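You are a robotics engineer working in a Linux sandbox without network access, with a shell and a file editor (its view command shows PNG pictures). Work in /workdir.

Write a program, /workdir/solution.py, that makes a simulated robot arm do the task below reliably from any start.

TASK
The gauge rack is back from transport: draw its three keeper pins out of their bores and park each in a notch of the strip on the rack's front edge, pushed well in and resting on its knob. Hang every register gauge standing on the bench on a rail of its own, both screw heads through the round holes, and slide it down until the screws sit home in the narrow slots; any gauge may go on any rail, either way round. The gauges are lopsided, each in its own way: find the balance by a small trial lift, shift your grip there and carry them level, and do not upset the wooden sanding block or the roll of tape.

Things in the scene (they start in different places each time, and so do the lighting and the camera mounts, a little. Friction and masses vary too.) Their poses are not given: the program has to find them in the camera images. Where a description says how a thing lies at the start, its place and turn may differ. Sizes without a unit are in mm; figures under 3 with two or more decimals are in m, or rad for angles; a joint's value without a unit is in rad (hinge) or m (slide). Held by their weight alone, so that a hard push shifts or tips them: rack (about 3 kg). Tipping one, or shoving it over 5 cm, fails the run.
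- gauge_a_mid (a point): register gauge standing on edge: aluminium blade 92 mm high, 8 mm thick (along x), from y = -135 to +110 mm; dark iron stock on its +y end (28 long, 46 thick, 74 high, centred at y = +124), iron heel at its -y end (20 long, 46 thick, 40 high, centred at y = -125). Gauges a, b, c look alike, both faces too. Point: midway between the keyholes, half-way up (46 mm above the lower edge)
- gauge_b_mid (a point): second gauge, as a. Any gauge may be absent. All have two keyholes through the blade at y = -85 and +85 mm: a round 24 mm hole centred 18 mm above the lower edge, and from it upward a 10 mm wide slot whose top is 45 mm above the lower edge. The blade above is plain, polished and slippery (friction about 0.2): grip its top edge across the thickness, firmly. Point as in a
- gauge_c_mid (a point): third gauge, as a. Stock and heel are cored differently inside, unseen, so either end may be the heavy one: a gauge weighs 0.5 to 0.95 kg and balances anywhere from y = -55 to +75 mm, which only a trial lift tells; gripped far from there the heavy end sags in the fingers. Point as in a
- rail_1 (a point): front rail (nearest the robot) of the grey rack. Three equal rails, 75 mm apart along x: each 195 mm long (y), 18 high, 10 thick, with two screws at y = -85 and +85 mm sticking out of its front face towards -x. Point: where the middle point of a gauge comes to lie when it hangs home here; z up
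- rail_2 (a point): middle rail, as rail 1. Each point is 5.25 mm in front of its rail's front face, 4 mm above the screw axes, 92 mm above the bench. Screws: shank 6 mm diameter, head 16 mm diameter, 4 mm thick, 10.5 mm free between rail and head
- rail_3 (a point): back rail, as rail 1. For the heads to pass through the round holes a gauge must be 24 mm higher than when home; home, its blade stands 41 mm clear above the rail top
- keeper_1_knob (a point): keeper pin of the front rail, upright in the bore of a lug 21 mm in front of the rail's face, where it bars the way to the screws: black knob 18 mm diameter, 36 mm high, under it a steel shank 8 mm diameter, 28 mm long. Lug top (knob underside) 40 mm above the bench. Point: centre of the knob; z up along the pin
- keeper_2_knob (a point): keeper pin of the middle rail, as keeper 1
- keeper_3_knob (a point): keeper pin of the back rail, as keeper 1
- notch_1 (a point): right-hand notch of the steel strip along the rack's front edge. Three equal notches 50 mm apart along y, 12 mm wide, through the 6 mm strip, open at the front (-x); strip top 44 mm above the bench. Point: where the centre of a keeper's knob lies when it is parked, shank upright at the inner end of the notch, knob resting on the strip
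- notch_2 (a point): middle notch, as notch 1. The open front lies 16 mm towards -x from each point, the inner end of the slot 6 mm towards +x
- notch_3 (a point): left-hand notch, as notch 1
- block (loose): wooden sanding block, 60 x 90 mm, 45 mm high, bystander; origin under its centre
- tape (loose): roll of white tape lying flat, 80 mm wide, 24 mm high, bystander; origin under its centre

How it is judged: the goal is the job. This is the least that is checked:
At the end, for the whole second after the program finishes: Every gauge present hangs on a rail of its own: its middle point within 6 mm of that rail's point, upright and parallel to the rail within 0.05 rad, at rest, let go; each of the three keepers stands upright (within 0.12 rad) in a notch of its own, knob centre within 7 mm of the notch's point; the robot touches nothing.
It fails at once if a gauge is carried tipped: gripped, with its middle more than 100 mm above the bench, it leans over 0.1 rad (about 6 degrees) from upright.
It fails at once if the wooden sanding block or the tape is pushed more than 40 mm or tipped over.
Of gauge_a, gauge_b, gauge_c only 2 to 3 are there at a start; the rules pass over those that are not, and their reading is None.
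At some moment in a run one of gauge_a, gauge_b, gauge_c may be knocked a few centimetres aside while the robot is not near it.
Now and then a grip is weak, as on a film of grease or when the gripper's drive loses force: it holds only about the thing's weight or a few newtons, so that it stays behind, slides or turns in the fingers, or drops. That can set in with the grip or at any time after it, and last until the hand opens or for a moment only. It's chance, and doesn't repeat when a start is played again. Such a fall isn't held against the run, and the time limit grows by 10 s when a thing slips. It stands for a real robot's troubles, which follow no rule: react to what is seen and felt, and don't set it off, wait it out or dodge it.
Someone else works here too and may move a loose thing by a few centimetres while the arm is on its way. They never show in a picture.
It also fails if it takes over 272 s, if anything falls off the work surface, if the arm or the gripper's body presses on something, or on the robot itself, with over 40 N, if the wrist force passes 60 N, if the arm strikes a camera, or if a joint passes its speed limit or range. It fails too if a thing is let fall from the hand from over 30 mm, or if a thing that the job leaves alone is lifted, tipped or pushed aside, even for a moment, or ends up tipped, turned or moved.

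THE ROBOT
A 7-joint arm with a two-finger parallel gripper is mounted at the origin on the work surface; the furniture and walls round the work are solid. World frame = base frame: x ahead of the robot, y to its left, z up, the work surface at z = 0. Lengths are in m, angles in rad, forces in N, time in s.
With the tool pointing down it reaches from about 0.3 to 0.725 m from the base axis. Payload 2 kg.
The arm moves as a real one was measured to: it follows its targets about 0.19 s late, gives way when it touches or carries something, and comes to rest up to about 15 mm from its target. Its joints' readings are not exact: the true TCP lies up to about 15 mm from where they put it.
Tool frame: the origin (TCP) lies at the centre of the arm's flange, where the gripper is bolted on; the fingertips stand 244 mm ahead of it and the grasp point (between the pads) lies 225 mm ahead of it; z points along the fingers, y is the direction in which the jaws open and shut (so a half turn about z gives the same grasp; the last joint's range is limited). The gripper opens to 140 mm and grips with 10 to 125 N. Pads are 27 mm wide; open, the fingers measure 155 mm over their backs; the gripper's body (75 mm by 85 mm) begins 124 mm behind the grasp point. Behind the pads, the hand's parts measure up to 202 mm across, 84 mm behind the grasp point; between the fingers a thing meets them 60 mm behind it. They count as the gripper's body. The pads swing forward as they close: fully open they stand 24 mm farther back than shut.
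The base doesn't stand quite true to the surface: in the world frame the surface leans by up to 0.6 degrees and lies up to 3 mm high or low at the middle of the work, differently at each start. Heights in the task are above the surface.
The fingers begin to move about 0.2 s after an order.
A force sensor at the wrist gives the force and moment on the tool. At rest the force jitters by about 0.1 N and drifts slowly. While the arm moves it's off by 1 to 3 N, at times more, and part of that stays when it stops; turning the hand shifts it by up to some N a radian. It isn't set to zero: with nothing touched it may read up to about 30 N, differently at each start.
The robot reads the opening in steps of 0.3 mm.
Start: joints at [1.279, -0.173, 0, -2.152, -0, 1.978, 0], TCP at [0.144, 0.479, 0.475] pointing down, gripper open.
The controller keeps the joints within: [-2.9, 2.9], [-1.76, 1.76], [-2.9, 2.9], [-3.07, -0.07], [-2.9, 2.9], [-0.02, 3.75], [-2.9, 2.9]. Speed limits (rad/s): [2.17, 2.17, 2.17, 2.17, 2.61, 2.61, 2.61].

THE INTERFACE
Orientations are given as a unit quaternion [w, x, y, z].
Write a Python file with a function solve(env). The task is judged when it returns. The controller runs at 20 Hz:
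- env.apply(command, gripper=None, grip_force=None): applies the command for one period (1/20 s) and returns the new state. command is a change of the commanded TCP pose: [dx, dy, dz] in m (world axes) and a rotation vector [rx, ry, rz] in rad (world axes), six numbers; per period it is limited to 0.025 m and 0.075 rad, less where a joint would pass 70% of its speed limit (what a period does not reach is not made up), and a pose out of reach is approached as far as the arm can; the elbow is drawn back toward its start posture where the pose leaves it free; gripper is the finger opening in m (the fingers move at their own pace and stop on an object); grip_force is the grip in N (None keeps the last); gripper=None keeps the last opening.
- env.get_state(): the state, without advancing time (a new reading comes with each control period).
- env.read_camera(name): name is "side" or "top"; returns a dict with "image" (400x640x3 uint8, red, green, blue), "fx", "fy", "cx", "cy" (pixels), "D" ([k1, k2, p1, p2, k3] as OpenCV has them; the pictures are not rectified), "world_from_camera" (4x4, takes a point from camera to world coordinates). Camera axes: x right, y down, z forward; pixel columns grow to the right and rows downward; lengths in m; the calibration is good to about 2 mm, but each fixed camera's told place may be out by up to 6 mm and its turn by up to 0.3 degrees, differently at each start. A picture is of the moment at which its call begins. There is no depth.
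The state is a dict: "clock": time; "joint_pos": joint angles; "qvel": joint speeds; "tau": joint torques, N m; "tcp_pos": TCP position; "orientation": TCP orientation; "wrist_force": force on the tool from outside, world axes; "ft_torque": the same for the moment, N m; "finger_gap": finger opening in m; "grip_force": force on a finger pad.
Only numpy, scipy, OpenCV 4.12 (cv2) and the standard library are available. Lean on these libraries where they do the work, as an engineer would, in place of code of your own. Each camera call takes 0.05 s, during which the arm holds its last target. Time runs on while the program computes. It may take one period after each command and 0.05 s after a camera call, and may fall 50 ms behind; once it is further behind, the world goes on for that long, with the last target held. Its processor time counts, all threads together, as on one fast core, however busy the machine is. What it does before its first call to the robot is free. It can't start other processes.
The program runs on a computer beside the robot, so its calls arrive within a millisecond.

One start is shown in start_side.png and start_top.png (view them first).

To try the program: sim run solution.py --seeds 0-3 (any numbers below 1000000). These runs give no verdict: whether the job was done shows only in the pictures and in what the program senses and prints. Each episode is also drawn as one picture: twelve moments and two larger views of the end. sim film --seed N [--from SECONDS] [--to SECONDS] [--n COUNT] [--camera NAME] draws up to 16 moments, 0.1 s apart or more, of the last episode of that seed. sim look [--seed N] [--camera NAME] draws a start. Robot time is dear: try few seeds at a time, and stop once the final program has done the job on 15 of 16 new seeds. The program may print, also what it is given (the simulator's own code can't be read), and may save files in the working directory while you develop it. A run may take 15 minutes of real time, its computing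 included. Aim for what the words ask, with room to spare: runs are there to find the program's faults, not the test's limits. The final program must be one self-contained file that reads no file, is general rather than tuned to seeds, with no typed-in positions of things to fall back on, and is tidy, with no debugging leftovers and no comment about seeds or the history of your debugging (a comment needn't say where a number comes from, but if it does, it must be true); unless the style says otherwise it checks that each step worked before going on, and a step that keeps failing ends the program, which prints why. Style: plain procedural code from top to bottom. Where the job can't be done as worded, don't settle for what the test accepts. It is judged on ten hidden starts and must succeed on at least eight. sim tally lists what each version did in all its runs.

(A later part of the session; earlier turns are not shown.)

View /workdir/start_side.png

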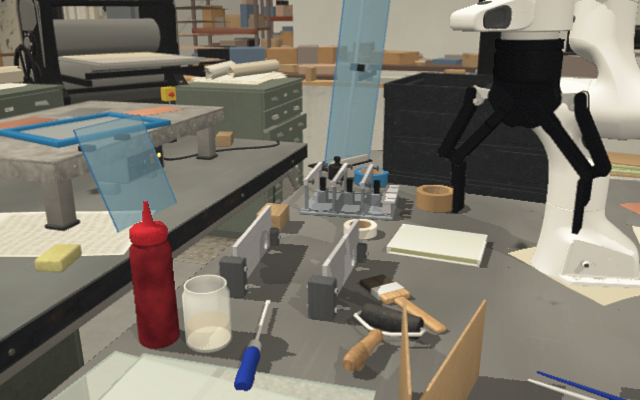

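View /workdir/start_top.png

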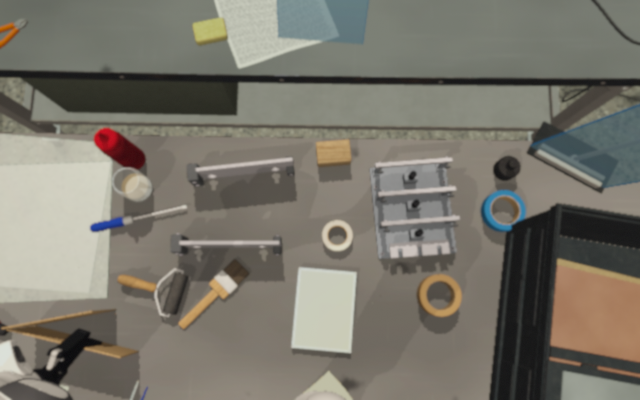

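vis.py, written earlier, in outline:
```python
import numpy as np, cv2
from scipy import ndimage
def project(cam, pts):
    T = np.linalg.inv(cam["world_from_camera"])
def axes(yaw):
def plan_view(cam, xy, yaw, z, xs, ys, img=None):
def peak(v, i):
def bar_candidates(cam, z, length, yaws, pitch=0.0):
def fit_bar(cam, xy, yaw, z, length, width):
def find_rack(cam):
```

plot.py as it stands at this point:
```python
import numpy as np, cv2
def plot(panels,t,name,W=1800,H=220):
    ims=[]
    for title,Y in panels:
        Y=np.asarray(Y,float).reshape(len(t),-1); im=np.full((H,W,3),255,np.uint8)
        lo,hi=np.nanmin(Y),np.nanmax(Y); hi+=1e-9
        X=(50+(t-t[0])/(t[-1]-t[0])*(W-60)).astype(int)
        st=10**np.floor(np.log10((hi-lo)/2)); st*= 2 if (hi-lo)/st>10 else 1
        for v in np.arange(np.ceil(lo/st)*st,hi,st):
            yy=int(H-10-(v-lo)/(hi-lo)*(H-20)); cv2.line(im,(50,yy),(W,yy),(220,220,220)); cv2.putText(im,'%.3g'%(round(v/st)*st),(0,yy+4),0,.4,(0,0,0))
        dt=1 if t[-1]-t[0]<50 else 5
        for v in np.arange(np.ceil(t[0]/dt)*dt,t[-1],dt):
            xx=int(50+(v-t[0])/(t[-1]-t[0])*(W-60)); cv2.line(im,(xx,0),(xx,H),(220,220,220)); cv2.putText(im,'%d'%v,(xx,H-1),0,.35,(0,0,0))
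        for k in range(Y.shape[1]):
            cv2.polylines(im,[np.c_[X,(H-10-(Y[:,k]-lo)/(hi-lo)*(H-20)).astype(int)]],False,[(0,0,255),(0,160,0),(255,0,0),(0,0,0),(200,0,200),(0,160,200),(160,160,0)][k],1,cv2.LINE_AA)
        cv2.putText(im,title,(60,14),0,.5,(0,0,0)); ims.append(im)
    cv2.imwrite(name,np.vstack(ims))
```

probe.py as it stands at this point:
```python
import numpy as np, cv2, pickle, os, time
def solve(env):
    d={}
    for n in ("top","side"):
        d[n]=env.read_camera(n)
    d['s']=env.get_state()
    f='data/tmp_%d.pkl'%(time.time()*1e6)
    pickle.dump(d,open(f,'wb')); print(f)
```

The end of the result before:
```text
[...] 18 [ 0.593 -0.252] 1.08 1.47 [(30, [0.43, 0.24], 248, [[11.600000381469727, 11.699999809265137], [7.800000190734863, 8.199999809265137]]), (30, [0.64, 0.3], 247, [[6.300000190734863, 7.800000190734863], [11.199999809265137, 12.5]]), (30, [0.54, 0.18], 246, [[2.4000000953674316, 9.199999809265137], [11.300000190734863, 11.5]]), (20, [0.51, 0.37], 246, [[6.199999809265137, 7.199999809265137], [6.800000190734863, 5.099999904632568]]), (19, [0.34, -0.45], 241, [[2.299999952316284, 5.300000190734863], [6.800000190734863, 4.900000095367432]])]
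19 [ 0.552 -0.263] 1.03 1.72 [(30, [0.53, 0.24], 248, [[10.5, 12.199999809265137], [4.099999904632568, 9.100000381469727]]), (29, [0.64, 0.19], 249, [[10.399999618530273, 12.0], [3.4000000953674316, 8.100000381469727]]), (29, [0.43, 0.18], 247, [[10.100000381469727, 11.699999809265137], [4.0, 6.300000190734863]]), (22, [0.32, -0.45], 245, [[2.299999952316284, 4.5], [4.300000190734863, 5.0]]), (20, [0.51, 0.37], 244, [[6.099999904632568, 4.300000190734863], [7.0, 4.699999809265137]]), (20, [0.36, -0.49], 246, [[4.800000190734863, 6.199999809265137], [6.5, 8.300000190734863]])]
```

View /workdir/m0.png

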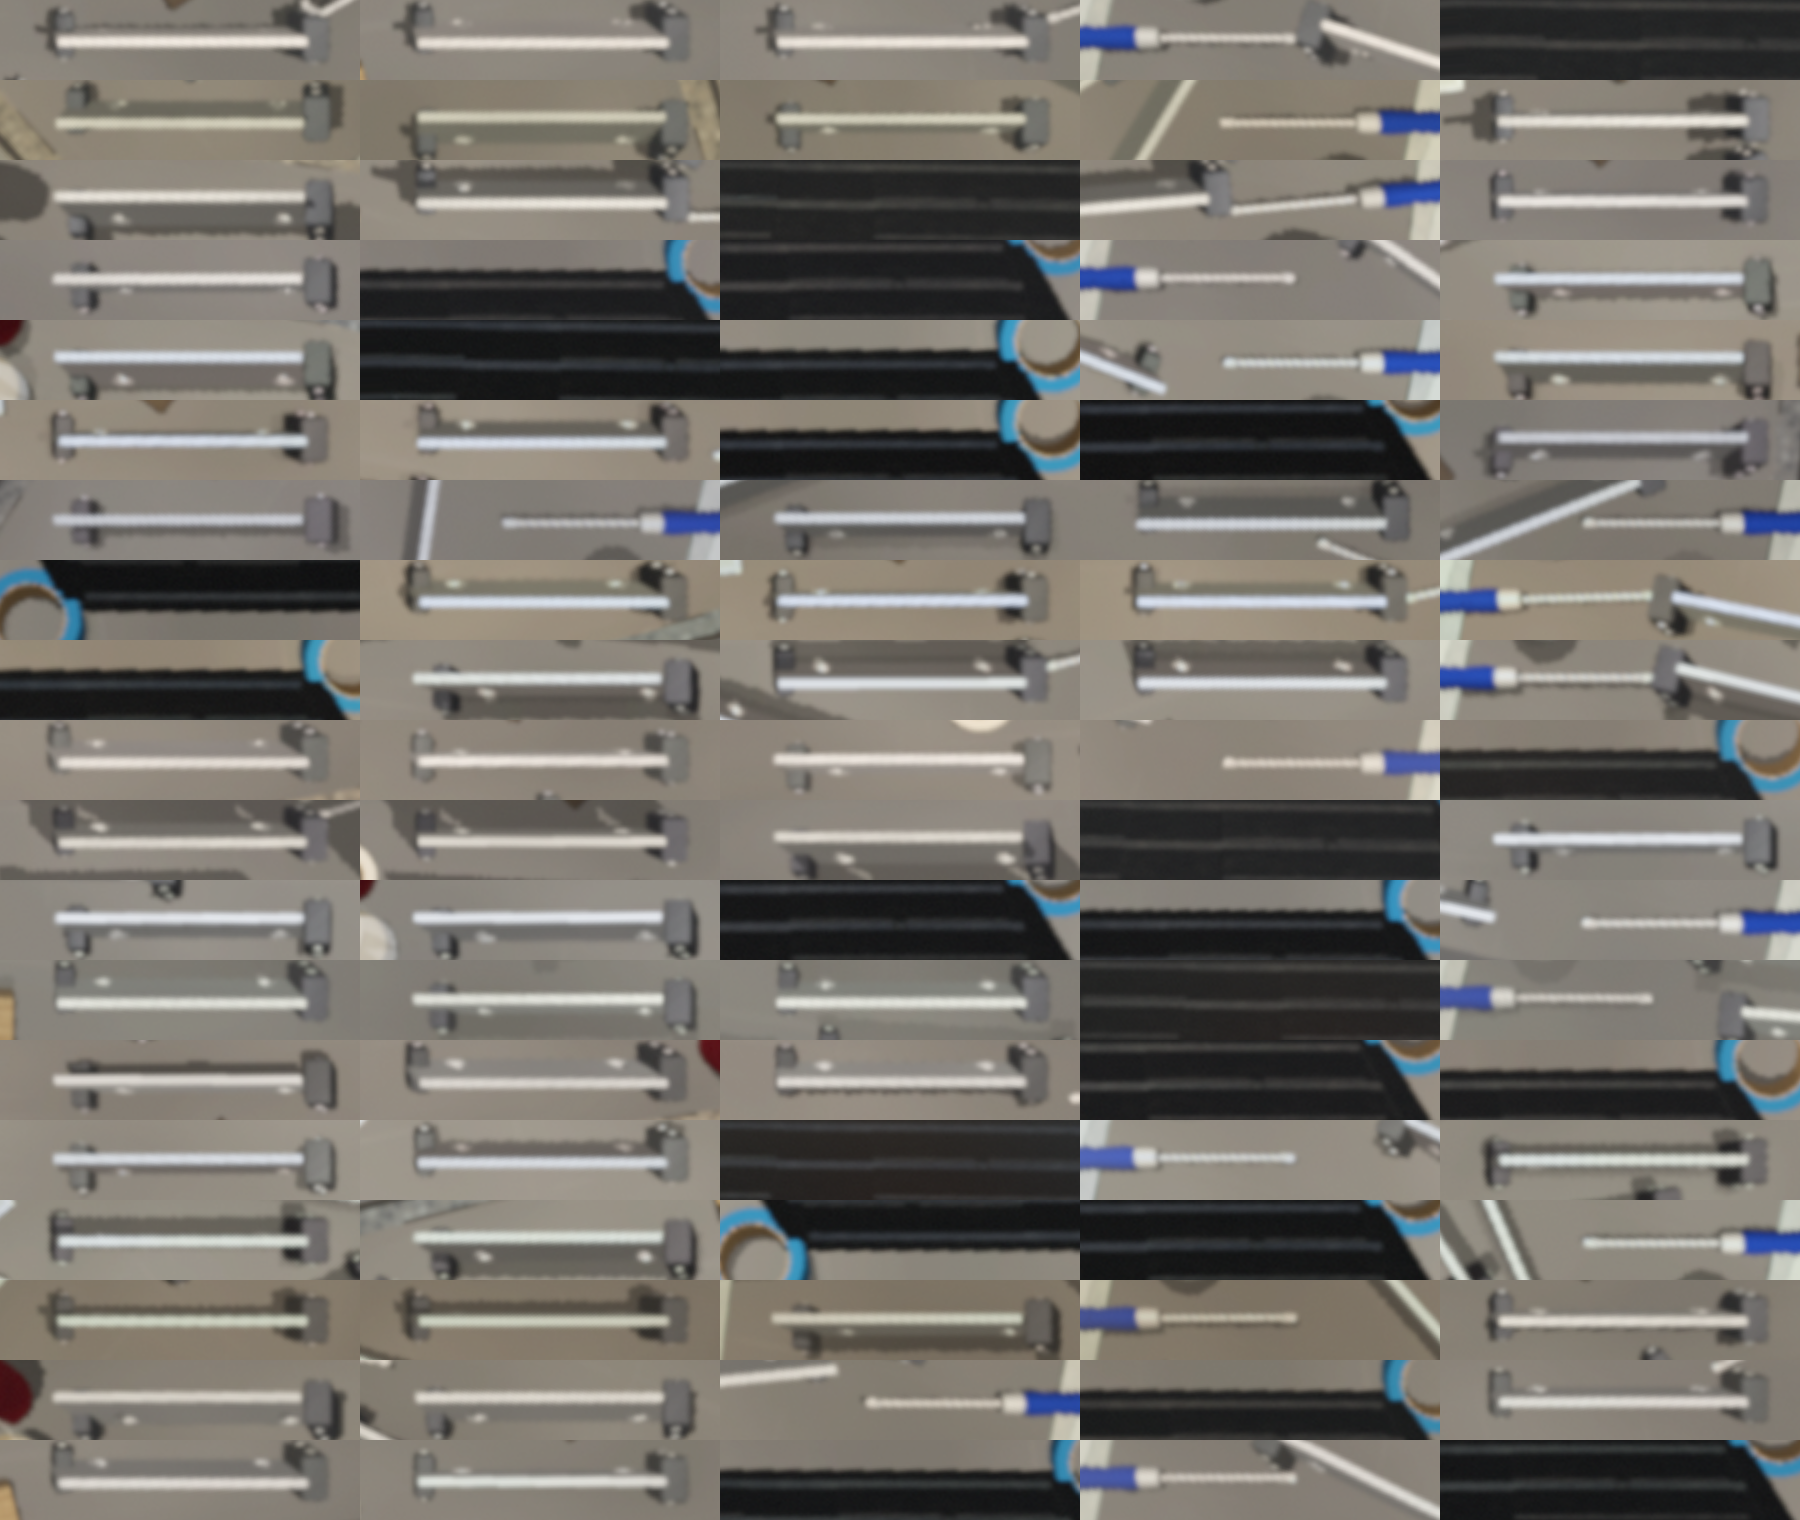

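```bash
cd /workdir; python3 - <<'E'
from vis import *
import pickle,time
cv2.setNumThreads(1)
T=[];Fa=[]
for s in range(20):
    cam=pickle.load(open(f'data/start_{s}.pkl','rb'))['top']
    t=time.process_time();c=bar_candidates(cam,.092,.245,np.arange(-np.pi/2,np.pi/2,.04)); dt=time.process_time()-t;keep=[]
    for k in c:
        if k[0]<27 or any(abs((k[1]-o[1])@axes(o[2])[0])<.025 and np.linalg.norm(k[1]-o[1])<.13 for o in keep): continue
        keep.append(k); p,a,L=fit_bar(cam,k[1],k[2],.092,.245,.008); sc=[]
        for aa in (a,a+np.pi):
            m=p+axes(aa)[1]*.0125
            b=plan_view(cam,m,aa,.092,np.array([0.]),np.linspace(-.1,.1,20)).mean()
            st=plan_view(cam,m,aa,.074,np.linspace(-.018,.018,10),np.linspace(.116,.133,5))
            sc.append((outline_strength(cam,m,aa,.110,.138,.074)+outline_strength(cam,m,aa,-.135,-.115,.040),st.mean()/b,st.std()))
        sc.sort(); T.append(sc[1]);Fa.append(sc[0])
np.set_printoptions(precision=2,suppress=True,linewidth=200)
print(dt);print(np.array(T).T);print(np.array(Fa).T)
E
```

```text
0.44133610300000115
[[23.4  22.3  24.   20.51 22.75 23.16 23.28 22.36 22.08 24.29 24.89 23.9  24.36 25.06 27.62 22.65 22.82 24.19 23.33 24.11 24.84 26.38 24.97 23.67 24.94 22.46 19.72 21.05 19.88 21.98 22.63 22.5
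  25.41 23.7  23.97 22.25 21.51 20.4  24.03 24.15 24.33 22.7  23.67 26.01 26.31 23.6  23.2  22.76 21.21 23.26 23.7  22.78 22.62 22.35 21.85]
 [ 0.54  0.54  0.54  0.59  0.59  0.59  0.58  0.51  0.57  0.51  0.52  0.54  0.52  0.5   0.52  0.51  0.54  0.56  0.5   0.49  0.5   0.51  0.51  0.51  0.52  0.52  0.55  0.54  0.55  0.54  0.54  0.5
   0.53  0.53  0.52  0.52  0.54  0.52  0.5   0.51  0.5   0.59  0.57  0.52  0.51  0.5   0.48  0.48  0.48  0.53  0.53  0.52  0.51  0.51  0.5 ]
 [12.09 14.14 12.01  2.48  3.39  2.67 12.28  7.64  8.77 12.09  3.19  2.71  2.28  2.34 12.29  7.47 12.59  2.19  2.93  7.05 17.9  13.1  10.25  3.    9.86  9.05 15.02 12.47  3.15  7.72  6.91  9.32
   3.68  3.53  3.31  9.39  2.93  7.74  2.96 14.71  6.45  3.82  9.45 16.22 13.52  2.9  11.22 14.02  1.84 12.11  1.86  2.72 14.27 13.14  9.03]]
[[14.48 14.27 14.91 11.43 14.77 15.48 22.3  18.86 11.32 14.52  6.62  8.2  16.36 14.37 15.59 12.22 12.31  5.85 11.77 14.57 15.01 18.57 13.73  7.69 11.   11.09  8.72 11.23  9.96 11.11 11.48 13.08
   6.91 10.42 12.01 10.45  6.5  10.33  7.94 10.02 12.97  9.33 10.41 17.77 15.2  15.36 13.61 14.79  8.2  16.   14.08 11.62 13.2  11.57 10.25]
 [ 0.47  0.49  0.5   0.64  0.53  0.56  0.35  0.47  0.5   0.52  0.58  0.62  0.61  0.6   0.56  0.62  0.51  0.64  0.54  0.58  0.5   0.52  0.57  0.61  0.56  0.59  0.58  0.57  0.57  0.55  0.53  0.62
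   0.59  0.57  0.57  0.58  0.56  0.58  0.6   0.57  0.63  0.62  0.65  0.45  0.56  0.62  0.49  0.43  0.6   0.49  0.55  0.57  0.56  0.57  0.56]
 [19.94 20.57 19.18  3.39 13.7   8.24  7.94 24.16 23.2  14.86 10.46  5.87  7.47  5.63 13.19  2.72 14.64  8.8   5.65  1.74 25.88 18.36 13.22 11.36 16.06 11.34 10.61  7.    6.98 19.63 18.82  5.93
  11.52  4.39 12.25  1.33 11.55  0.87  9.09 17.62  0.76  9.53  2.95 28.48 20.93  8.18 15.29 19.21 10.81 20.44 19.66  3.44 15.45  8.19  3.98]]
```

```bash
cd /workdir; cat > solution.py <<'E'
"""Park the three keeper pins, then balance each register gauge and hang it on a rail.

The top camera finds things to about a centimetre; the last millimetres come from touch.
Lengths are in m. Positions of the hand are those of its grasp point, as the joints read it.
"""
from collections import deque
from types import SimpleNamespace

import cv2
import numpy as np
from scipy import ndimage
from scipy.spatial.transform import Rotation

DT = 0.05
UP = np.array([0.0, 0.0, 1.0])

# Arm: link table (a, d, twist in quarter turns), and its measured stiffness and joint friction.
LINKS = [(0, 0.333, 0), (0, 0, -1), (0, 0.316, 1), (0.0825, 0, 1),
         (-0.0825, 0.384, -1), (0, 0, 1), (0.088, 0.107, 1)]
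JOINT_STIFFNESS = np.diag([40.0, 30, 50, 25, 35, 25, 10])
TOOL_STIFFNESS = np.diag([400.0, 400, 400, 15, 15, 15])
JOINT_FRICTION = np.array([0.8, 1.05, 0.8, 0.8, 0.9, 0.9, 0.4])

# Hand.
GRASP = 0.225          # flange to grasp point
TIP = 0.019            # grasp point to fingertips
PAD_HALF = 0.0135      # half the width of a pad
FINGER = 0.0075        # thickness of a fingertip

# Rack frame: origin under the centre of the middle rail, x to the back, y along the rails.
RAIL_FACES = (-0.080, -0.005, 0.070)
RAIL_TOP = 0.097
HEAD_EDGE = 0.093      # y of the outer edge of a screw head
KEEPER_AHEAD = 0.021   # keeper axis in front of its rail's face
LUG_TOP = 0.040
STRIP_TOP = 0.044
STRIP_END = 0.075
NOTCH_X = -0.142
NOTCH_YS = (0.0, 0.05, -0.05)

# Gauge frame: origin midway between the keyholes, y towards the stock.
BLADE_TOP = 0.092
BLADE_CENTRE = -0.0125
STOCK_FACE = 0.110
GRIP_DEPTH = 0.029     # fingertips below the blade's top edge
HOLE_DROP = 0.027      # from standing on the rail to round holes level with the screws
SLOT_DROP = 0.024      # from there to home


# ---------------------------------------------------------------- seeing

def axes(yaw):
    """Horizontal x and y axes of a frame turned by yaw."""
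    return np.array([np.cos(yaw), np.sin(yaw), 0.0]), np.array([-np.sin(yaw), np.cos(yaw), 0.0])


def project(cam, points):
    """Pixel positions of world points."""
    pose = cam["world_from_camera"]
    local = (points - pose[:3, 3]) @ pose[:3, :3]
    x, y = local[..., 0] / local[..., 2], local[..., 1] / local[..., 2]
    k1, k2, p1, p2, k3 = cam["D"]
    r2 = x * x + y * y
    radial = 1 + r2 * (k1 + r2 * (k2 + r2 * k3))
    u = x * radial + 2 * p1 * x * y + p2 * (r2 + 2 * x * x)
    v = y * radial + p1 * (r2 + 2 * y * y) + 2 * p2 * x * y
    return np.stack([cam["fx"] * u + cam["cx"], cam["fy"] * v + cam["cy"]], -1).astype(np.float32)


def take_picture(env, name):
    cam = dict(env.read_camera(name))
    cam["colour"] = cam["image"].astype(np.float32)
    cam["white"] = cam["colour"].min(axis=2)
    return cam


def plan_view(cam, origin, yaw, xs, ys, layer="white"):
    """The picture resampled on a horizontal grid through origin; rows are xs, columns ys."""
    ex, ey = axes(yaw)
    pixels = project(cam, origin + xs[:, None, None] * ex + ys[None, :, None] * ey)
    return cv2.remap(cam[layer], pixels, None, cv2.INTER_CUBIC, borderMode=cv2.BORDER_REPLICATE)


def peak(values, i):
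    """Place of the maximum at index i, between samples."""
    if not 0 < i < len(values) - 1:
        return float(i)
    bend = values[i - 1] - 2 * values[i] + values[i + 1]
    return i + (np.clip(0.5 * (values[i - 1] - values[i + 1]) / bend, -1, 1) if bend < 0 else 0.0)


def find_bars(cam, height, length, yaws, pitch=0.0):
    """Bright bars within reach, best first, as (score, centre, yaw).

    With a pitch, only bars with an equal neighbour that far off on either side count.
    """
    step, half = 0.003, 180
    origin = np.array([0.52, 0.0, height])
    grid = np.arange(-half, half + 1) * step
    view = plan_view(cam, origin, 0.0, grid, grid)
    shift, found = round(pitch / step), []
    for yaw in yaws:
        turned = cv2.warpAffine(view, cv2.getRotationMatrix2D((half, half), -np.degrees(yaw), 1), view.shape)
        ridge = np.clip(turned - np.maximum(np.roll(turned, 3, 0), np.roll(turned, -3, 0)), -10, 30)
        score = cv2.blur(ridge, (int(length / step) | 1, 1))
        score = np.minimum(score, np.minimum(np.roll(score, shift, 0), np.roll(score, -shift, 0)))
        spots = cv2.connectedComponentsWithStats((score > 19).astype(np.uint8))[3][1:]
        ex, ey = axes(yaw)
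        for j, i in spots.round().astype(int):
            centre = origin + grid[i] * ex + grid[j] * ey
            if centre[0] > 0.25 and np.hypot(*centre[:2]) < 0.78:
                found.append((score[i, j], centre, yaw))
    return sorted(found, key=lambda bar: -bar[0])


def fit_bar(cam, centre, yaw, length, width):
    """Refine a bright bar on its long edges and its ends; returns centre, yaw and seen length."""
    step = 0.0005
    across = np.arange(-0.025, 0.025, step)
    inner = np.arange(0.015 - length / 2, length / 2 - 0.015, 0.002)
    along = np.arange(-length / 2 - 0.04, length / 2 + 0.04, step)
    k, n = round(width / 2 / step), round(length / step)
    for reach in (0.009, 0.004):
        slope = np.gradient(ndimage.gaussian_filter(plan_view(cam, centre, yaw, across, inner), (2, 1.5)), axis=0)
        edges = np.roll(slope, k, 0) - np.roll(slope, -k, 0)
        edges[np.abs(across) > reach] = -1e3
        middle = [across[0] + step * peak(column, column.argmax()) for column in edges.T]
        points_mm = np.c_[inner, middle].astype(np.float32) * 1000
        dy, dx, y0, x0 = cv2.fitLine(points_mm, cv2.DIST_WELSCH, 1.0, 0.001, 0.0001).ravel().tolist()
        centre = centre + axes(yaw)[0] * (x0 - dx / dy * y0) / 1000
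        yaw -= np.arctan(dx / dy)
        profile = plan_view(cam, centre, yaw, np.array([-0.002, 0, 0.002]), along).mean(0)
        rise = ndimage.gaussian_filter1d(profile, 2, order=1)
        i = 8 + np.argmax((rise[:-n] - rise[n:])[8:-8])
        low = along[0] + step * peak(rise, i - 8 + rise[i - 8:i + 9].argmax())
        high = along[0] + step * peak(-rise, i + n - 8 + rise[i + n - 8:i + n + 9].argmin())
        centre = centre + axes(yaw)[1] * (low + high) / 2
    return centre, yaw, high - low


def find_rack(cam):
    """The rack's frame, from the tops of its three rails."""
    bars = find_bars(cam, RAIL_TOP, 0.195, np.arange(-0.8, 0.8, 0.03), pitch=0.075)
    if not bars:
        raise RuntimeError("the rack is not to be seen")
    _, centre, yaw = bars[0]
    for _ in range(2):
        rails = [fit_bar(cam, centre + axes(yaw)[0] * x, yaw, 0.195, 0.010) for x in (-0.075, 0, 0.075)]
        centre, yaw = np.mean([r[0] for r in rails], 0), np.mean([r[1] for r in rails])
    return SimpleNamespace(seen=centre - RAIL_TOP * UP, yaw=yaw, offset=np.zeros(3), twist=0.0)


def outline_strength(cam, middle, yaw, y0, y1, height):
    """How sharply the picture changes across the outline of the top of a stock or heel."""
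    xs, ys = np.arange(-0.030, 0.0305, 0.001), np.arange(y0 - 0.007, y1 + 0.0075, 0.001)
    view = plan_view(cam, middle + height * UP, yaw, xs, ys, "colour")
    beside_blade = (np.abs(xs) > 0.009) & (np.abs(xs) < 0.021)
    strength = 0.0
    for profile in (view[:, 10:-10].mean(1), view[beside_blade].mean(0)):
        change = np.linalg.norm(np.gradient(profile, axis=0), axis=1)
        strength += np.sqrt(change[5:10].max()) + np.sqrt(change[-10:-5].max())
    return strength


def gauge_likeness(cam, middle, yaw):
    """Evidence for a stock and a heel at this pose; lit iron is about half as bright as the blade."""
    blade = plan_view(cam, middle + BLADE_TOP * UP, yaw, np.zeros(1), np.linspace(-0.1, 0.1, 20))
    stock = plan_view(cam, middle + 0.074 * UP, yaw, np.linspace(-0.018, 0.018, 10), np.linspace(0.116, 0.133, 5))
    return (outline_strength(cam, middle, yaw, 0.110, 0.138, 0.074)
            + outline_strength(cam, middle, yaw, -0.135, -0.115, 0.040)
            - 30 * abs(stock.mean() / blade.mean() - 0.53))


def find_gauges(cam, rack):
    """The gauges standing on the bench, as (middle on the bench, yaw)."""
    tried, gauges = [], []
    for score, centre, yaw in find_bars(cam, BLADE_TOP, 0.245, np.arange(-np.pi / 2, np.pi / 2, 0.04)):
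        repeat = any(abs((centre - c) @ axes(a)[0]) < 0.025 and np.linalg.norm(centre - c) < 0.13 for c, a in tried)
        if score < 24 or repeat or np.hypot(*(centre - rack.seen)[:2]) < 0.14:
            continue
        tried.append((centre, yaw))
        centre, yaw, length = fit_bar(cam, centre, yaw, 0.245, 0.008)
        poses = [(centre - BLADE_TOP * UP - axes(a)[1] * BLADE_CENTRE, a) for a in (yaw, yaw + np.pi)]
        likeness = [gauge_likeness(cam, *pose) for pose in poses]
        if max(likeness) > 15 and abs(length - 0.247) < 0.006:
            gauges.append(poses[int(np.argmax(likeness))])
    return gauges


# ---------------------------------------------------------------- moving and feeling

def jacobian(joints):
    """Jacobian of the flange in world axes."""
    frame, frames = np.eye(4), []
    for (a, d, twist), angle in zip(LINKS, joints):
        ca, sa, c, s = 1 - abs(twist), twist, np.cos(angle), np.sin(angle)
        frame = frame @ np.array([[c, -s, 0, a], [s * ca, c * ca, -sa, -d * sa],
                                  [s * sa, c * sa, ca, d * ca], [0, 0, 0, 1]])
        frames.append(frame)
    origins, spins = np.array(frames)[:, :3, 3], np.array(frames)[:, :3, 2]
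    return np.vstack([np.cross(spins, frame[:3, 3] - origins).T, spins.T])


def sense(arm, state):
    arm.state = state
    arm.turn = Rotation.from_quat(state["orientation"], scalar_first=True)
    arm.pos = state["tcp_pos"] + arm.turn.apply(GRASP * UP)
    arm.gap = state["finger_gap"]
    arm.wrenches.append(np.r_[state["wrist_force"], state["ft_torque"]])


def start_arm(env):
    arm = SimpleNamespace(env=env, wrenches=deque(maxlen=20), load=0.0, opening=None, squeeze=None,
                          bias=np.zeros(7), joint_error=np.zeros(7))
    sense(arm, env.get_state())
    arm.sent_pos, arm.sent_turn = arm.state["tcp_pos"].copy(), arm.turn
    heading = arm.turn.apply([1, 0, 0])
    arm.goal, arm.yaw = arm.pos.copy(), np.arctan2(heading[1], heading[0])
    arm.path = deque([np.r_[arm.goal, arm.yaw]] * 6, maxlen=6)
    return arm


def pointing_down(yaw):
    return Rotation.from_euler("xz", [np.pi, yaw])


def step(arm, yielding=()):
    """One period of steering the downward hand to arm.goal and arm.yaw.

    The arm is soft and its joints stick, so the command leads the goal by what it takes to
    overcome friction, a learnt bias and arm.load. No bias is learnt along the yielding axes.
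    """
    arm.path.append(np.r_[arm.goal, arm.yaw])
    due = (arm.path[0] + arm.path[1]) / 2
    speed = (arm.path[-1] - arm.path[-2]) / DT
    twist = (pointing_down(due[3]) * arm.turn.inv()).as_rotvec()
    error = np.r_[due[:3] + GRASP * UP - arm.state["tcp_pos"], twist]
    inverse = np.linalg.pinv(jacobian(arm.state["joint_pos"]))
    joint_error = inverse @ error
    if np.linalg.norm(arm.path[-1] - arm.path[0]) < 0.015:
        free = error.copy()
        for axis in yielding:
            free[:3] -= axis * (axis @ (due[:3] - arm.pos))
        arm.bias += 0.8 * DT * JOINT_FRICTION * np.clip(inverse @ free / 0.003, -1, 1)
        arm.bias = np.clip(arm.bias, -3 * JOINT_FRICTION, 3 * JOINT_FRICTION)
    wish = (2 * joint_error - arm.joint_error) / 0.001 + 250 * inverse @ np.r_[speed[:3], 0, 0, speed[3]]
    arm.joint_error = joint_error
    torque = arm.bias + 0.8 * JOINT_FRICTION * np.tanh(wish)
    stiffness = TOOL_STIFFNESS + inverse.T @ JOINT_STIFFNESS @ inverse
    lead = np.linalg.solve(stiffness, inverse.T @ torque + np.r_[arm.load * UP, 0, 0, 0]) + 0.5 * error
    command = np.r_[arm.goal + GRASP * UP + lead[:3] - arm.sent_pos,
                    (Rotation.from_rotvec(lead[3:]) * pointing_down(arm.yaw) * arm.sent_turn.inv()).as_rotvec()]
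    # Staying inside the controller's limits keeps the sum of the commands equal to its target.
    command /= max(1.0, np.linalg.norm(command[:3]) / 0.024, np.linalg.norm(command[3:]) / 0.072,
                   np.abs(inverse @ command).max() / 0.065)
    arm.sent_pos = arm.sent_pos + command[:3]
    arm.sent_turn = Rotation.from_rotvec(command[3:]) * arm.sent_turn
    sense(arm, arm.env.apply(command, arm.opening, arm.squeeze))


def wrench(arm, periods=4):
    """Mean of the latest wrist readings: force, then moment."""
    return np.mean(list(arm.wrenches)[-periods:], axis=0)


def hold(arm, periods):
    for _ in range(periods):
        step(arm)


def stay(arm):
    """Take the place where the hand is now as its goal."""
    arm.goal = arm.pos.copy()
    arm.path.extend([np.r_[arm.goal, arm.yaw]] * 6)


def settle(arm, tolerance=0.001):
    hold(arm, 4)
    for _ in range(25):
        if np.linalg.norm(arm.goal - arm.pos) < tolerance:
            break
        step(arm)


def move(arm, goal, yaw=None, speed=0.25, limit=15.0, load=None):
    """Go along a straight line; stop and return False if the wrist force changes by over limit."""
    start = np.r_[arm.goal, arm.yaw, arm.load]
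    way = np.r_[goal, arm.yaw if yaw is None else yaw, arm.load if load is None else load] - start
    distance = np.linalg.norm(way[:3])
    duration = max(1.5 * distance / speed, np.sqrt(6 * distance / 1.0), 1.5 * abs(way[3]) / 0.9, 0.2)
    rest = wrench(arm)
    for u in np.linspace(0, 1, int(duration / DT) + 2)[1:]:
        now = start + way * u * u * (3 - 2 * u)
        arm.goal, arm.yaw, arm.load = now[:3], now[3], now[4]
        step(arm)
        if np.linalg.norm((wrench(arm, 2) - rest)[:3]) > limit:
            stay(arm)
            return False
    return True


def travel(arm, goal, yaw=None, speed=0.25):
    """A move on which nothing should be met."""
    if not move(arm, goal, yaw, speed, limit=22.0):
        raise RuntimeError(f"the hand met an obstacle at {arm.pos.round(3)}")


def touch(arm, direction, reach, speed=0.015, force=2.0):
    """Advance until something pushes back; returns where the hand was then, or None."""
    rest = wrench(arm)
    periods = int(reach / speed / DT)
    for i in range(periods + 5):
        if i < periods:
            arm.goal = arm.goal + direction * speed * DT
        step(arm)
        if (rest - wrench(arm, 1))[:3] @ direction > force and (rest - wrench(arm, 2))[:3] @ direction > 0.7 * force:
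            stay(arm)
            return arm.pos.copy()
    return None


def comply(arm, rest, pushes):
    """One period of easing the goal so that the hand pushes along each axis with the given force."""
    felt = (wrench(arm, 2) - rest)[:3]
    for axis, force in pushes:
        arm.goal = arm.goal + axis * np.clip(0.0025 * (force + felt @ axis), -0.015, 0.015) * DT
    step(arm, [axis for axis, _ in pushes])


def set_fingers(arm, opening, squeeze=None):
    """Order the fingers and wait until they stand still."""
    arm.opening, arm.squeeze = opening, squeeze
    hold(arm, 6)
    for _ in range(30):
        before = arm.gap
        hold(arm, 2)
        if abs(arm.gap - before) < 0.0005:
            break


def wrist_angle(point, yaw):
    """Roughly the last joint's angle with the hand at point and yaw."""
    return np.arctan2(point[1], point[0]) - yaw


# ---------------------------------------------------------------- the rack and its keepers

def on_rack(rack, x, y, z):
    """A point of the rack frame as the arm reads it."""
    ex, ey = axes(rack.yaw)
    return rack.seen + rack.offset + x * ex + y * ey + z * UP


def in_rack(rack, point):
    """The inverse of on_rack."""
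    return np.array([*axes(rack.yaw), UP]) @ (point - rack.seen - rack.offset)


def feel_rack(arm, rack):
    """Touch the strip's top, the front rail and the strip's end to tie the arm to the camera."""
    ex, ey = axes(rack.yaw)
    arm.opening, arm.squeeze = 0.0, 40.0
    travel(arm, on_rack(rack, NOTCH_X, -0.038, 0.2), rack.yaw, speed=0.4)
    probes = [(-UP, [(NOTCH_X, -0.038, STRIP_TOP + TIP + 0.025)], STRIP_TOP + TIP),
              (ex, [(NOTCH_X, -0.038, 0.085 + TIP), (RAIL_FACES[0] - PAD_HALF - 0.025, -0.038, 0.085 + TIP)],
               RAIL_FACES[0] - PAD_HALF),
              (ey, [(NOTCH_X, -STRIP_END - FINGER - 0.024, 0.07 + TIP),
                    (NOTCH_X, -STRIP_END - FINGER - 0.024, 0.038 + TIP)], -STRIP_END - FINGER)]
    for direction, way, expected in probes:
        for point in way:
            travel(arm, on_rack(rack, *point), speed=0.15)
        settle(arm, 0.002)
        contact = touch(arm, direction, 0.05)
        if contact is None:
            raise RuntimeError("the rack is not where the camera showed it")
        axis = UP if direction[2] else direction
        rack.offset = rack.offset + axis * ((contact - rack.seen - rack.offset) @ axis - expected)
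        travel(arm, contact - 0.005 * direction)
    travel(arm, arm.goal + 0.08 * UP)
    print(f"rack felt {np.round(rack.offset * 1000, 1)} mm from where it was seen")


def draw_keeper(arm, rack, face):
    """Grip a keeper and lift it clear of the rails; returns the height of the grip, or None."""
    ex, ey = axes(rack.yaw)
    x = face - KEEPER_AHEAD - 0.003
    arm.opening = 0.042
    travel(arm, on_rack(rack, x, 0, RAIL_TOP + TIP + 0.015), rack.yaw)
    settle(arm, 0.002)
    if move(arm, on_rack(rack, x, 0, LUG_TOP + TIP + 0.009), speed=0.08, limit=7.0):
        settle(arm)
        rest = wrench(arm)
        arm.opening, arm.squeeze = 0.0, 60.0
        for _ in range(22):
            comply(arm, rest, [(ey, 0.0)])
        grip = arm.pos.copy()
        print("keeper grip", in_rack(rack, grip).round(4), arm.gap)
        if abs(arm.gap - 0.018) < 0.004:
            for _ in range(60):
                if (wrench(arm, 2) - rest)[2] > -10:
                    arm.goal = arm.goal + 0.03 * DT * UP
                comply(arm, rest, [(ex, 0.0), (ey, 0.0)])
                if arm.pos[2] - grip[2] > 0.028:
                    travel(arm, np.r_[arm.goal[:2], grip[2] + 0.097])
                    if arm.gap > 0.014:
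                        return grip[2]
                    break
    set_fingers(arm, 0.042)
    travel(arm, np.r_[arm.goal[:2], on_rack(rack, 0, 0, RAIL_TOP + TIP + 0.015)[2]])
    return None


def park_keeper(arm, rack, y, grip_height):
    """Lower the held keeper into a notch, push it in and rest it on its knob."""
    ex, ey = axes(rack.yaw)
    seated = grip_height + STRIP_TOP - LUG_TOP
    x = NOTCH_X - 0.003 - 0.006
    travel(arm, np.r_[on_rack(rack, x, y, 0)[:2], arm.goal[2]])
    for dy in (0, 0.0025, -0.0025, 0.005, -0.005):
        travel(arm, np.r_[on_rack(rack, x, y + dy, 0)[:2], seated + 0.038], speed=0.15)
        settle(arm, 0.0007)
        contact = touch(arm, -UP, 0.05, speed=0.02)
        print("notch", dy, None if contact is None else (in_rack(rack, contact).round(4), contact[2] - seated))
        if contact is None:
            return False
        if contact[2] < seated + 0.012:
            break
        travel(arm, contact + 0.005 * UP)
    else:
        return False
    travel(arm, contact + 0.002 * UP)
    settle(arm)
    end = touch(arm, ex, 0.018, speed=0.012)
    print("end", None if end is None else in_rack(rack, end).round(4))
    if end is None:
        return False
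    travel(arm, end - 0.0005 * ex)
    hold(arm, 5)
    if touch(arm, -UP, 0.008, speed=0.01) is None:
        return False
    set_fingers(arm, 0.036)
    travel(arm, np.r_[arm.goal[:2], on_rack(rack, 0, 0, RAIL_TOP + TIP + 0.015)[2]])
    return True


# ---------------------------------------------------------------- the gauges

def choose_yaws(middle, yaw, rack):
    """Hand yaws for gripping and for hanging that turn the hand least, within the wrist's range."""
    pairs = [(pick, hang)
             for pick in yaw + np.pi * (np.arange(-3, 3) + 0.5) if abs(wrist_angle(middle, pick)) < 2.4
             for hang in rack.yaw + np.pi * np.array([-0.5, 0.5])]
    return min(pairs, key=lambda pair: abs(pair[0] - pair[1]) + 0.3 * abs(wrist_angle(middle, pair[0])))


def balance_gauge(arm, middle, yaw):
    """Make trial lifts, shifting the grip until it is over the balance.

    Returns the grip's y on the gauge, with the gauge held just off the bench, or None.
    """
    along = axes(yaw)[1]
    y = 0.010
    height = (BLADE_TOP - GRIP_DEPTH + TIP) * UP
    if not move(arm, middle + y * along + height, speed=0.1, limit=7.0):
        return None
    for _ in range(7):
        settle(arm, 0.0015)
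        hold(arm, 5)
        rest, turn = wrench(arm, 5), arm.turn
        set_fingers(arm, 0.0, 125.0)
        if abs(arm.gap - 0.008) > 0.004:
            return None
        ground = arm.goal.copy()
        y = (arm.pos - middle) @ along
        move(arm, ground + 0.014 * UP, speed=0.03, limit=25.0, load=7.0)
        hold(arm, 12)
        felt = wrench(arm, 7) - rest
        weight = -felt[2]
        shift = np.cross(UP, felt[3:]) @ along / max(weight, 1.0)
        print(f"trial lift at {y * 1000:.0f} mm: {weight:.1f} N, balance {shift * 1000:+.1f} mm off", felt.round(3), arm.gap)
        if weight > 4.0 and abs(shift) < 0.004:
            arm.load = weight
            return y
        move(arm, ground, speed=0.03, limit=25.0, load=0.0)
        hold(arm, 4)
        set_fingers(arm, 0.03)
        if weight > 2.0:
            y = np.clip(y + shift, -0.085, 0.088)
        travel(arm, middle + y * along + height, speed=0.1)
    return None


def hang_gauge(arm, rack, face, grip_y, side):
    """Thread the held gauge on a rail's screws and slide it home; side is +1 for stock to the left."""
    ex, ey = axes(rack.yaw)
    y = side * (grip_y + 0.0025)
    standing = RAIL_TOP + BLADE_TOP - GRIP_DEPTH + TIP
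    travel(arm, on_rack(rack, face + 0.005, y, standing + 0.012))
    settle(arm)
    top = touch(arm, -UP, 0.03, speed=0.012)
    if top is None:
        return False
    print("rail top", in_rack(rack, top)[2] - standing)
    level = in_rack(rack, top)[2] - HOLE_DROP
    travel(arm, top + 0.006 * UP)
    travel(arm, on_rack(rack, face - 0.028, y, level + HOLE_DROP + 0.006), speed=0.1)
    settle(arm, 0.0015)
    if not move(arm, on_rack(rack, face - 0.028, y, level), speed=0.04, limit=4.0):
        return False
    settle(arm)
    edge = touch(arm, -side * ey, 0.045, speed=0.01, force=1.5)
    if edge is None:
        return False
    y = in_rack(rack, edge)[1] + side * (STOCK_FACE - HEAD_EDGE)
    print("y corr", y - side * grip_y)
    travel(arm, on_rack(rack, face - 0.024, y, level), speed=0.05)
    settle(arm, 0.0007)
    rest = wrench(arm)
    contact = touch(arm, ex, 0.03, speed=0.015)
    if contact is None:
        return False
    print("in", in_rack(rack, contact)[0] - face)
    for _ in range(25):
        arm.yaw += np.clip(0.1 * (wrench(arm, 2) - rest)[5], -0.03, 0.03) * DT
        comply(arm, rest, [(ex, 4.0)])
    print("in", in_rack(rack, arm.pos) - [face, y, level], arm.yaw - rack.yaw)
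    if in_rack(rack, arm.pos)[0] < face - 0.011:
        return False
    for _ in range(80):
        arm.goal = arm.goal - 0.015 * DT * UP
        comply(arm, rest, [(ex, 1.5), (ey, 0.0)])
        if (wrench(arm, 2) - rest)[2] > arm.load:
            break
    print("home", in_rack(rack, arm.pos) - [face, y, level])
    if level - in_rack(rack, arm.pos)[2] < SLOT_DROP - 0.004:
        return False
    arm.load = 0.0
    stay(arm)
    hold(arm, 4)
    set_fingers(arm, 0.04)
    travel(arm, arm.goal + 0.06 * UP)
    return True


def do_job(env):
    arm = start_arm(env)
    cam = take_picture(env, "top")
    rack = find_rack(cam)
    count = len(find_gauges(cam, rack))
    feel_rack(arm, rack)
    for face, y in zip(RAIL_FACES, NOTCH_YS):
        height = draw_keeper(arm, rack, face)
        if height is None or not park_keeper(arm, rack, y, height):
            raise RuntimeError("keeper")
        print("keeper parked", arm.state["clock"])
    for face in RAIL_FACES[:count][::-1]:
        travel(arm, np.r_[arm.goal[:2], 0.2])
        gauges = find_gauges(take_picture(env, "top"), rack)
        middle, yaw = min(gauges, key=lambda g: np.linalg.norm(g[0] - rack.seen))
        middle = middle + rack.offset
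        pick, hang = choose_yaws(middle, yaw, rack)
        arm.opening = 0.06
        travel(arm, middle + 0.01 * axes(yaw)[1] + (BLADE_TOP + TIP + 0.04) * UP, pick, speed=0.35)
        settle(arm, 0.002)
        grip_y = balance_gauge(arm, middle, yaw)
        if grip_y is None:
            raise RuntimeError("grip")
        side = np.sign(np.cos(yaw + hang - pick - rack.yaw))
        carry = on_rack(rack, face + 0.005, side * grip_y, RAIL_TOP + BLADE_TOP - GRIP_DEPTH + TIP + 0.025)
        travel(arm, np.r_[arm.goal[:2], carry[2]], speed=0.15)
        front = carry - 0.03 * axes(rack.yaw)[0]
        travel(arm, front, hang)
        if not hang_gauge(arm, rack, face, grip_y, side):
            raise RuntimeError("hang")
        print("gauge hung", arm.state["clock"])
    travel(arm, np.array([0.4, 0.2, 0.3]))


def solve(env):
    cv2.setNumThreads(1)
    try:
        do_job(env)
    except RuntimeError as problem:
        print("stopped:", problem)
E
cat > wrap.txt <<'E'

_solve = solve
def solve(env):
    import pickle, time, builtins, traceback
    log=[]; pics=[]; arms=[]; g=globals(); sa=g['start_arm']
    def start(e):
        a=sa(e); arms.append(a); return a
    g['start_arm']=start
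    def pr(*a): builtins.print('%.1f'%env.get_state()['clock'],*a)
    g['print']=pr; np.set_printoptions(precision=4,suppress=True)
    def apply(c,gr=None,f=None):
        s=env.apply(c,gr,f); a=arms[0]
        log.append(dict(s,pos=a.pos,due=(a.path[0]+a.path[1])/2,bias=a.bias.copy(),load=a.load,cmd=c)); return s
    def rc(n):
        c=env.read_camera(n); pics.append((n,env.get_state(),c)); return c
    try: _solve(SimpleNamespace(apply=apply,get_state=env.get_state,read_camera=rc))
    except Exception: traceback.print_exc()
    rc('top'); rc('side')
    f='data/tmp_%d.pkl'%(time.time()*1e6); pickle.dump((log,pics),open(f,'wb')); builtins.print(f)
E
cat > r.sh <<'E'
cat ${2:-solution.py} wrap.txt > dev.py
sim run dev.py --seeds $1 > log.txt
python3 - <<'F'
import re,os
t=open('log.txt').read()
for blk in re.split(r'(?m)^(?=seed \d+:)',t):
    m=re.match(r'seed (\d+):',blk); f=re.search(r'data/tmp_\d+.pkl',blk)
    if m and f: os.rename(f.group(0),'data/run_%s.pkl'%m.group(1))
F
grep -v data/tmp log.txt
E
cat > pl.py <<'E'
import sys,pickle
from plot import *
from scipy.spatial.transform import Rotation as Rot
log,pics=pickle.load(open(f'data/run_{sys.argv[1]}.pkl','rb')); t0,t1=map(float,sys.argv[2:4])
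log=[l for l in log if t0<=l['clock']<=t1]; A=lambda k:np.array([l[k] for l in log])
t=A('clock'); R=Rot.from_quat(A('orientation'),scalar_first=True); due=A('due'); p=A('tcp_pos')+R.apply([0,0,.225])
er=(R*Rot.from_euler('xz',np.c_[np.full(len(t),np.pi),due[:,3]]).inv()).as_rotvec()*1e3
plot([('pos',(p-np.median(p,0))*1e3),('err',((p-due[:,:3])*1e3).clip(-6,6)),('rot',er.clip(-20,20)),('F',A('wrist_force')-A('wrist_force')[0]),('M',A('ft_torque')-A('ft_torque')[0]),('gap mm, grip',np.c_[A('finger_gap').clip(0,.06)*1e3,A('grip_force')]),('bias',A('bias'))],t,'m0.png',H=190)
E
bash r.sh 0
```

```text
seed 0: ran (117.41 s, 0.51 s of it while the program computed)
  peaks (forces smoothed over 0.04 s; joint_speed as a share of its limit): {'wrist_N': 13.28, 'joint_speed': 0.42}; upsets: ['gauge_a knocked at 47.9 s']
  printed:
    14.2 rack felt [ 0.  -7.9  3.6] mm from where it was seen
    17.8 keeper grip [-0.104  -0.0008  0.0683] 0.014535999999999999
    23.3 notch 0 (array([-0.1508,  0.0001,  0.0721]), np.float64(-0.00019490108405498252))
    25.2 end [-0.1413 -0.0004  0.0732]
    27.1 keeper parked 27.0583
    30.6 keeper grip [-0.0287 -0.0004  0.0686] 0.014535999999999999
    37.1 notch 0 (array([-0.1509,  0.0505,  0.0722]), np.float64(-0.00035779633234045427))
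    39.0 end [-0.141   0.0508  0.0732]
    40.9 keeper parked 40.8583
    44.8 keeper grip [ 0.0463 -0.0005  0.0686] 0.014535999999999999
    52.1 notch 0 (array([-0.1509, -0.0502,  0.0715]), np.float64(-0.0010917346456159882))
    53.8 end [-0.1421 -0.0499  0.0726]
    55.8 keeper parked 55.7583
    63.0 trial lift at 10 mm: 6.9 N, balance +0.1 mm off [-0.715  0.322 -6.936  0.003  0.04   0.003] 0.004424
    69.7 rail top -0.00040741801715349357
    75.5 y corr -0.006639773190549451
    78.2 in -0.002665458233446688
    79.5 in [-0.0027  0.0001 -0.0022] 1.573641087526789
    81.6 home [-0.0035 -0.0002 -0.0254]
    82.9 gauge hung 82.925
    89.2 trial lift at 10 mm: 5.9 N, balance +37.7 mm off [-0.174 -0.372 -5.882  0.209 -0.1    0.004] 0.004424
    93.5 trial lift at 47 mm: 6.5 N, balance +74.2 mm off [-0.07   0.376 -6.474  0.472 -0.091  0.006] 0.004424
    97.8 trial lift at 88 mm: 5.8 N, balance +124.1 mm off [ 0.274  0.281 -5.786  0.709 -0.109 -0.012] 0.004424
    101.7 trial lift at 88 mm: 6.3 N, balance +112.7 mm off [ 0.335  0.11  -6.311  0.696 -0.153 -0.003] 0.004424
    106.5 trial lift at 88 mm: 5.9 N, balance +119.9 mm off [-0.21   0.374 -5.922  0.697 -0.139  0.005] 0.004424
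    110.4 trial lift at 88 mm: 6.7 N, balance +107.2 mm off [ 0.034  0.215 -6.726  0.709 -0.134 -0.011] 0.004424
    114.3 trial lift at 88 mm: 6.0 N, balance +116.8 mm off [ 0.22  -0.223 -5.962  0.685 -0.126 -0.007] 0.004424
    115.9 stopped: grip
seed 0 drawn, picture: /workdir/pics/film_24_0.png
1 run
```

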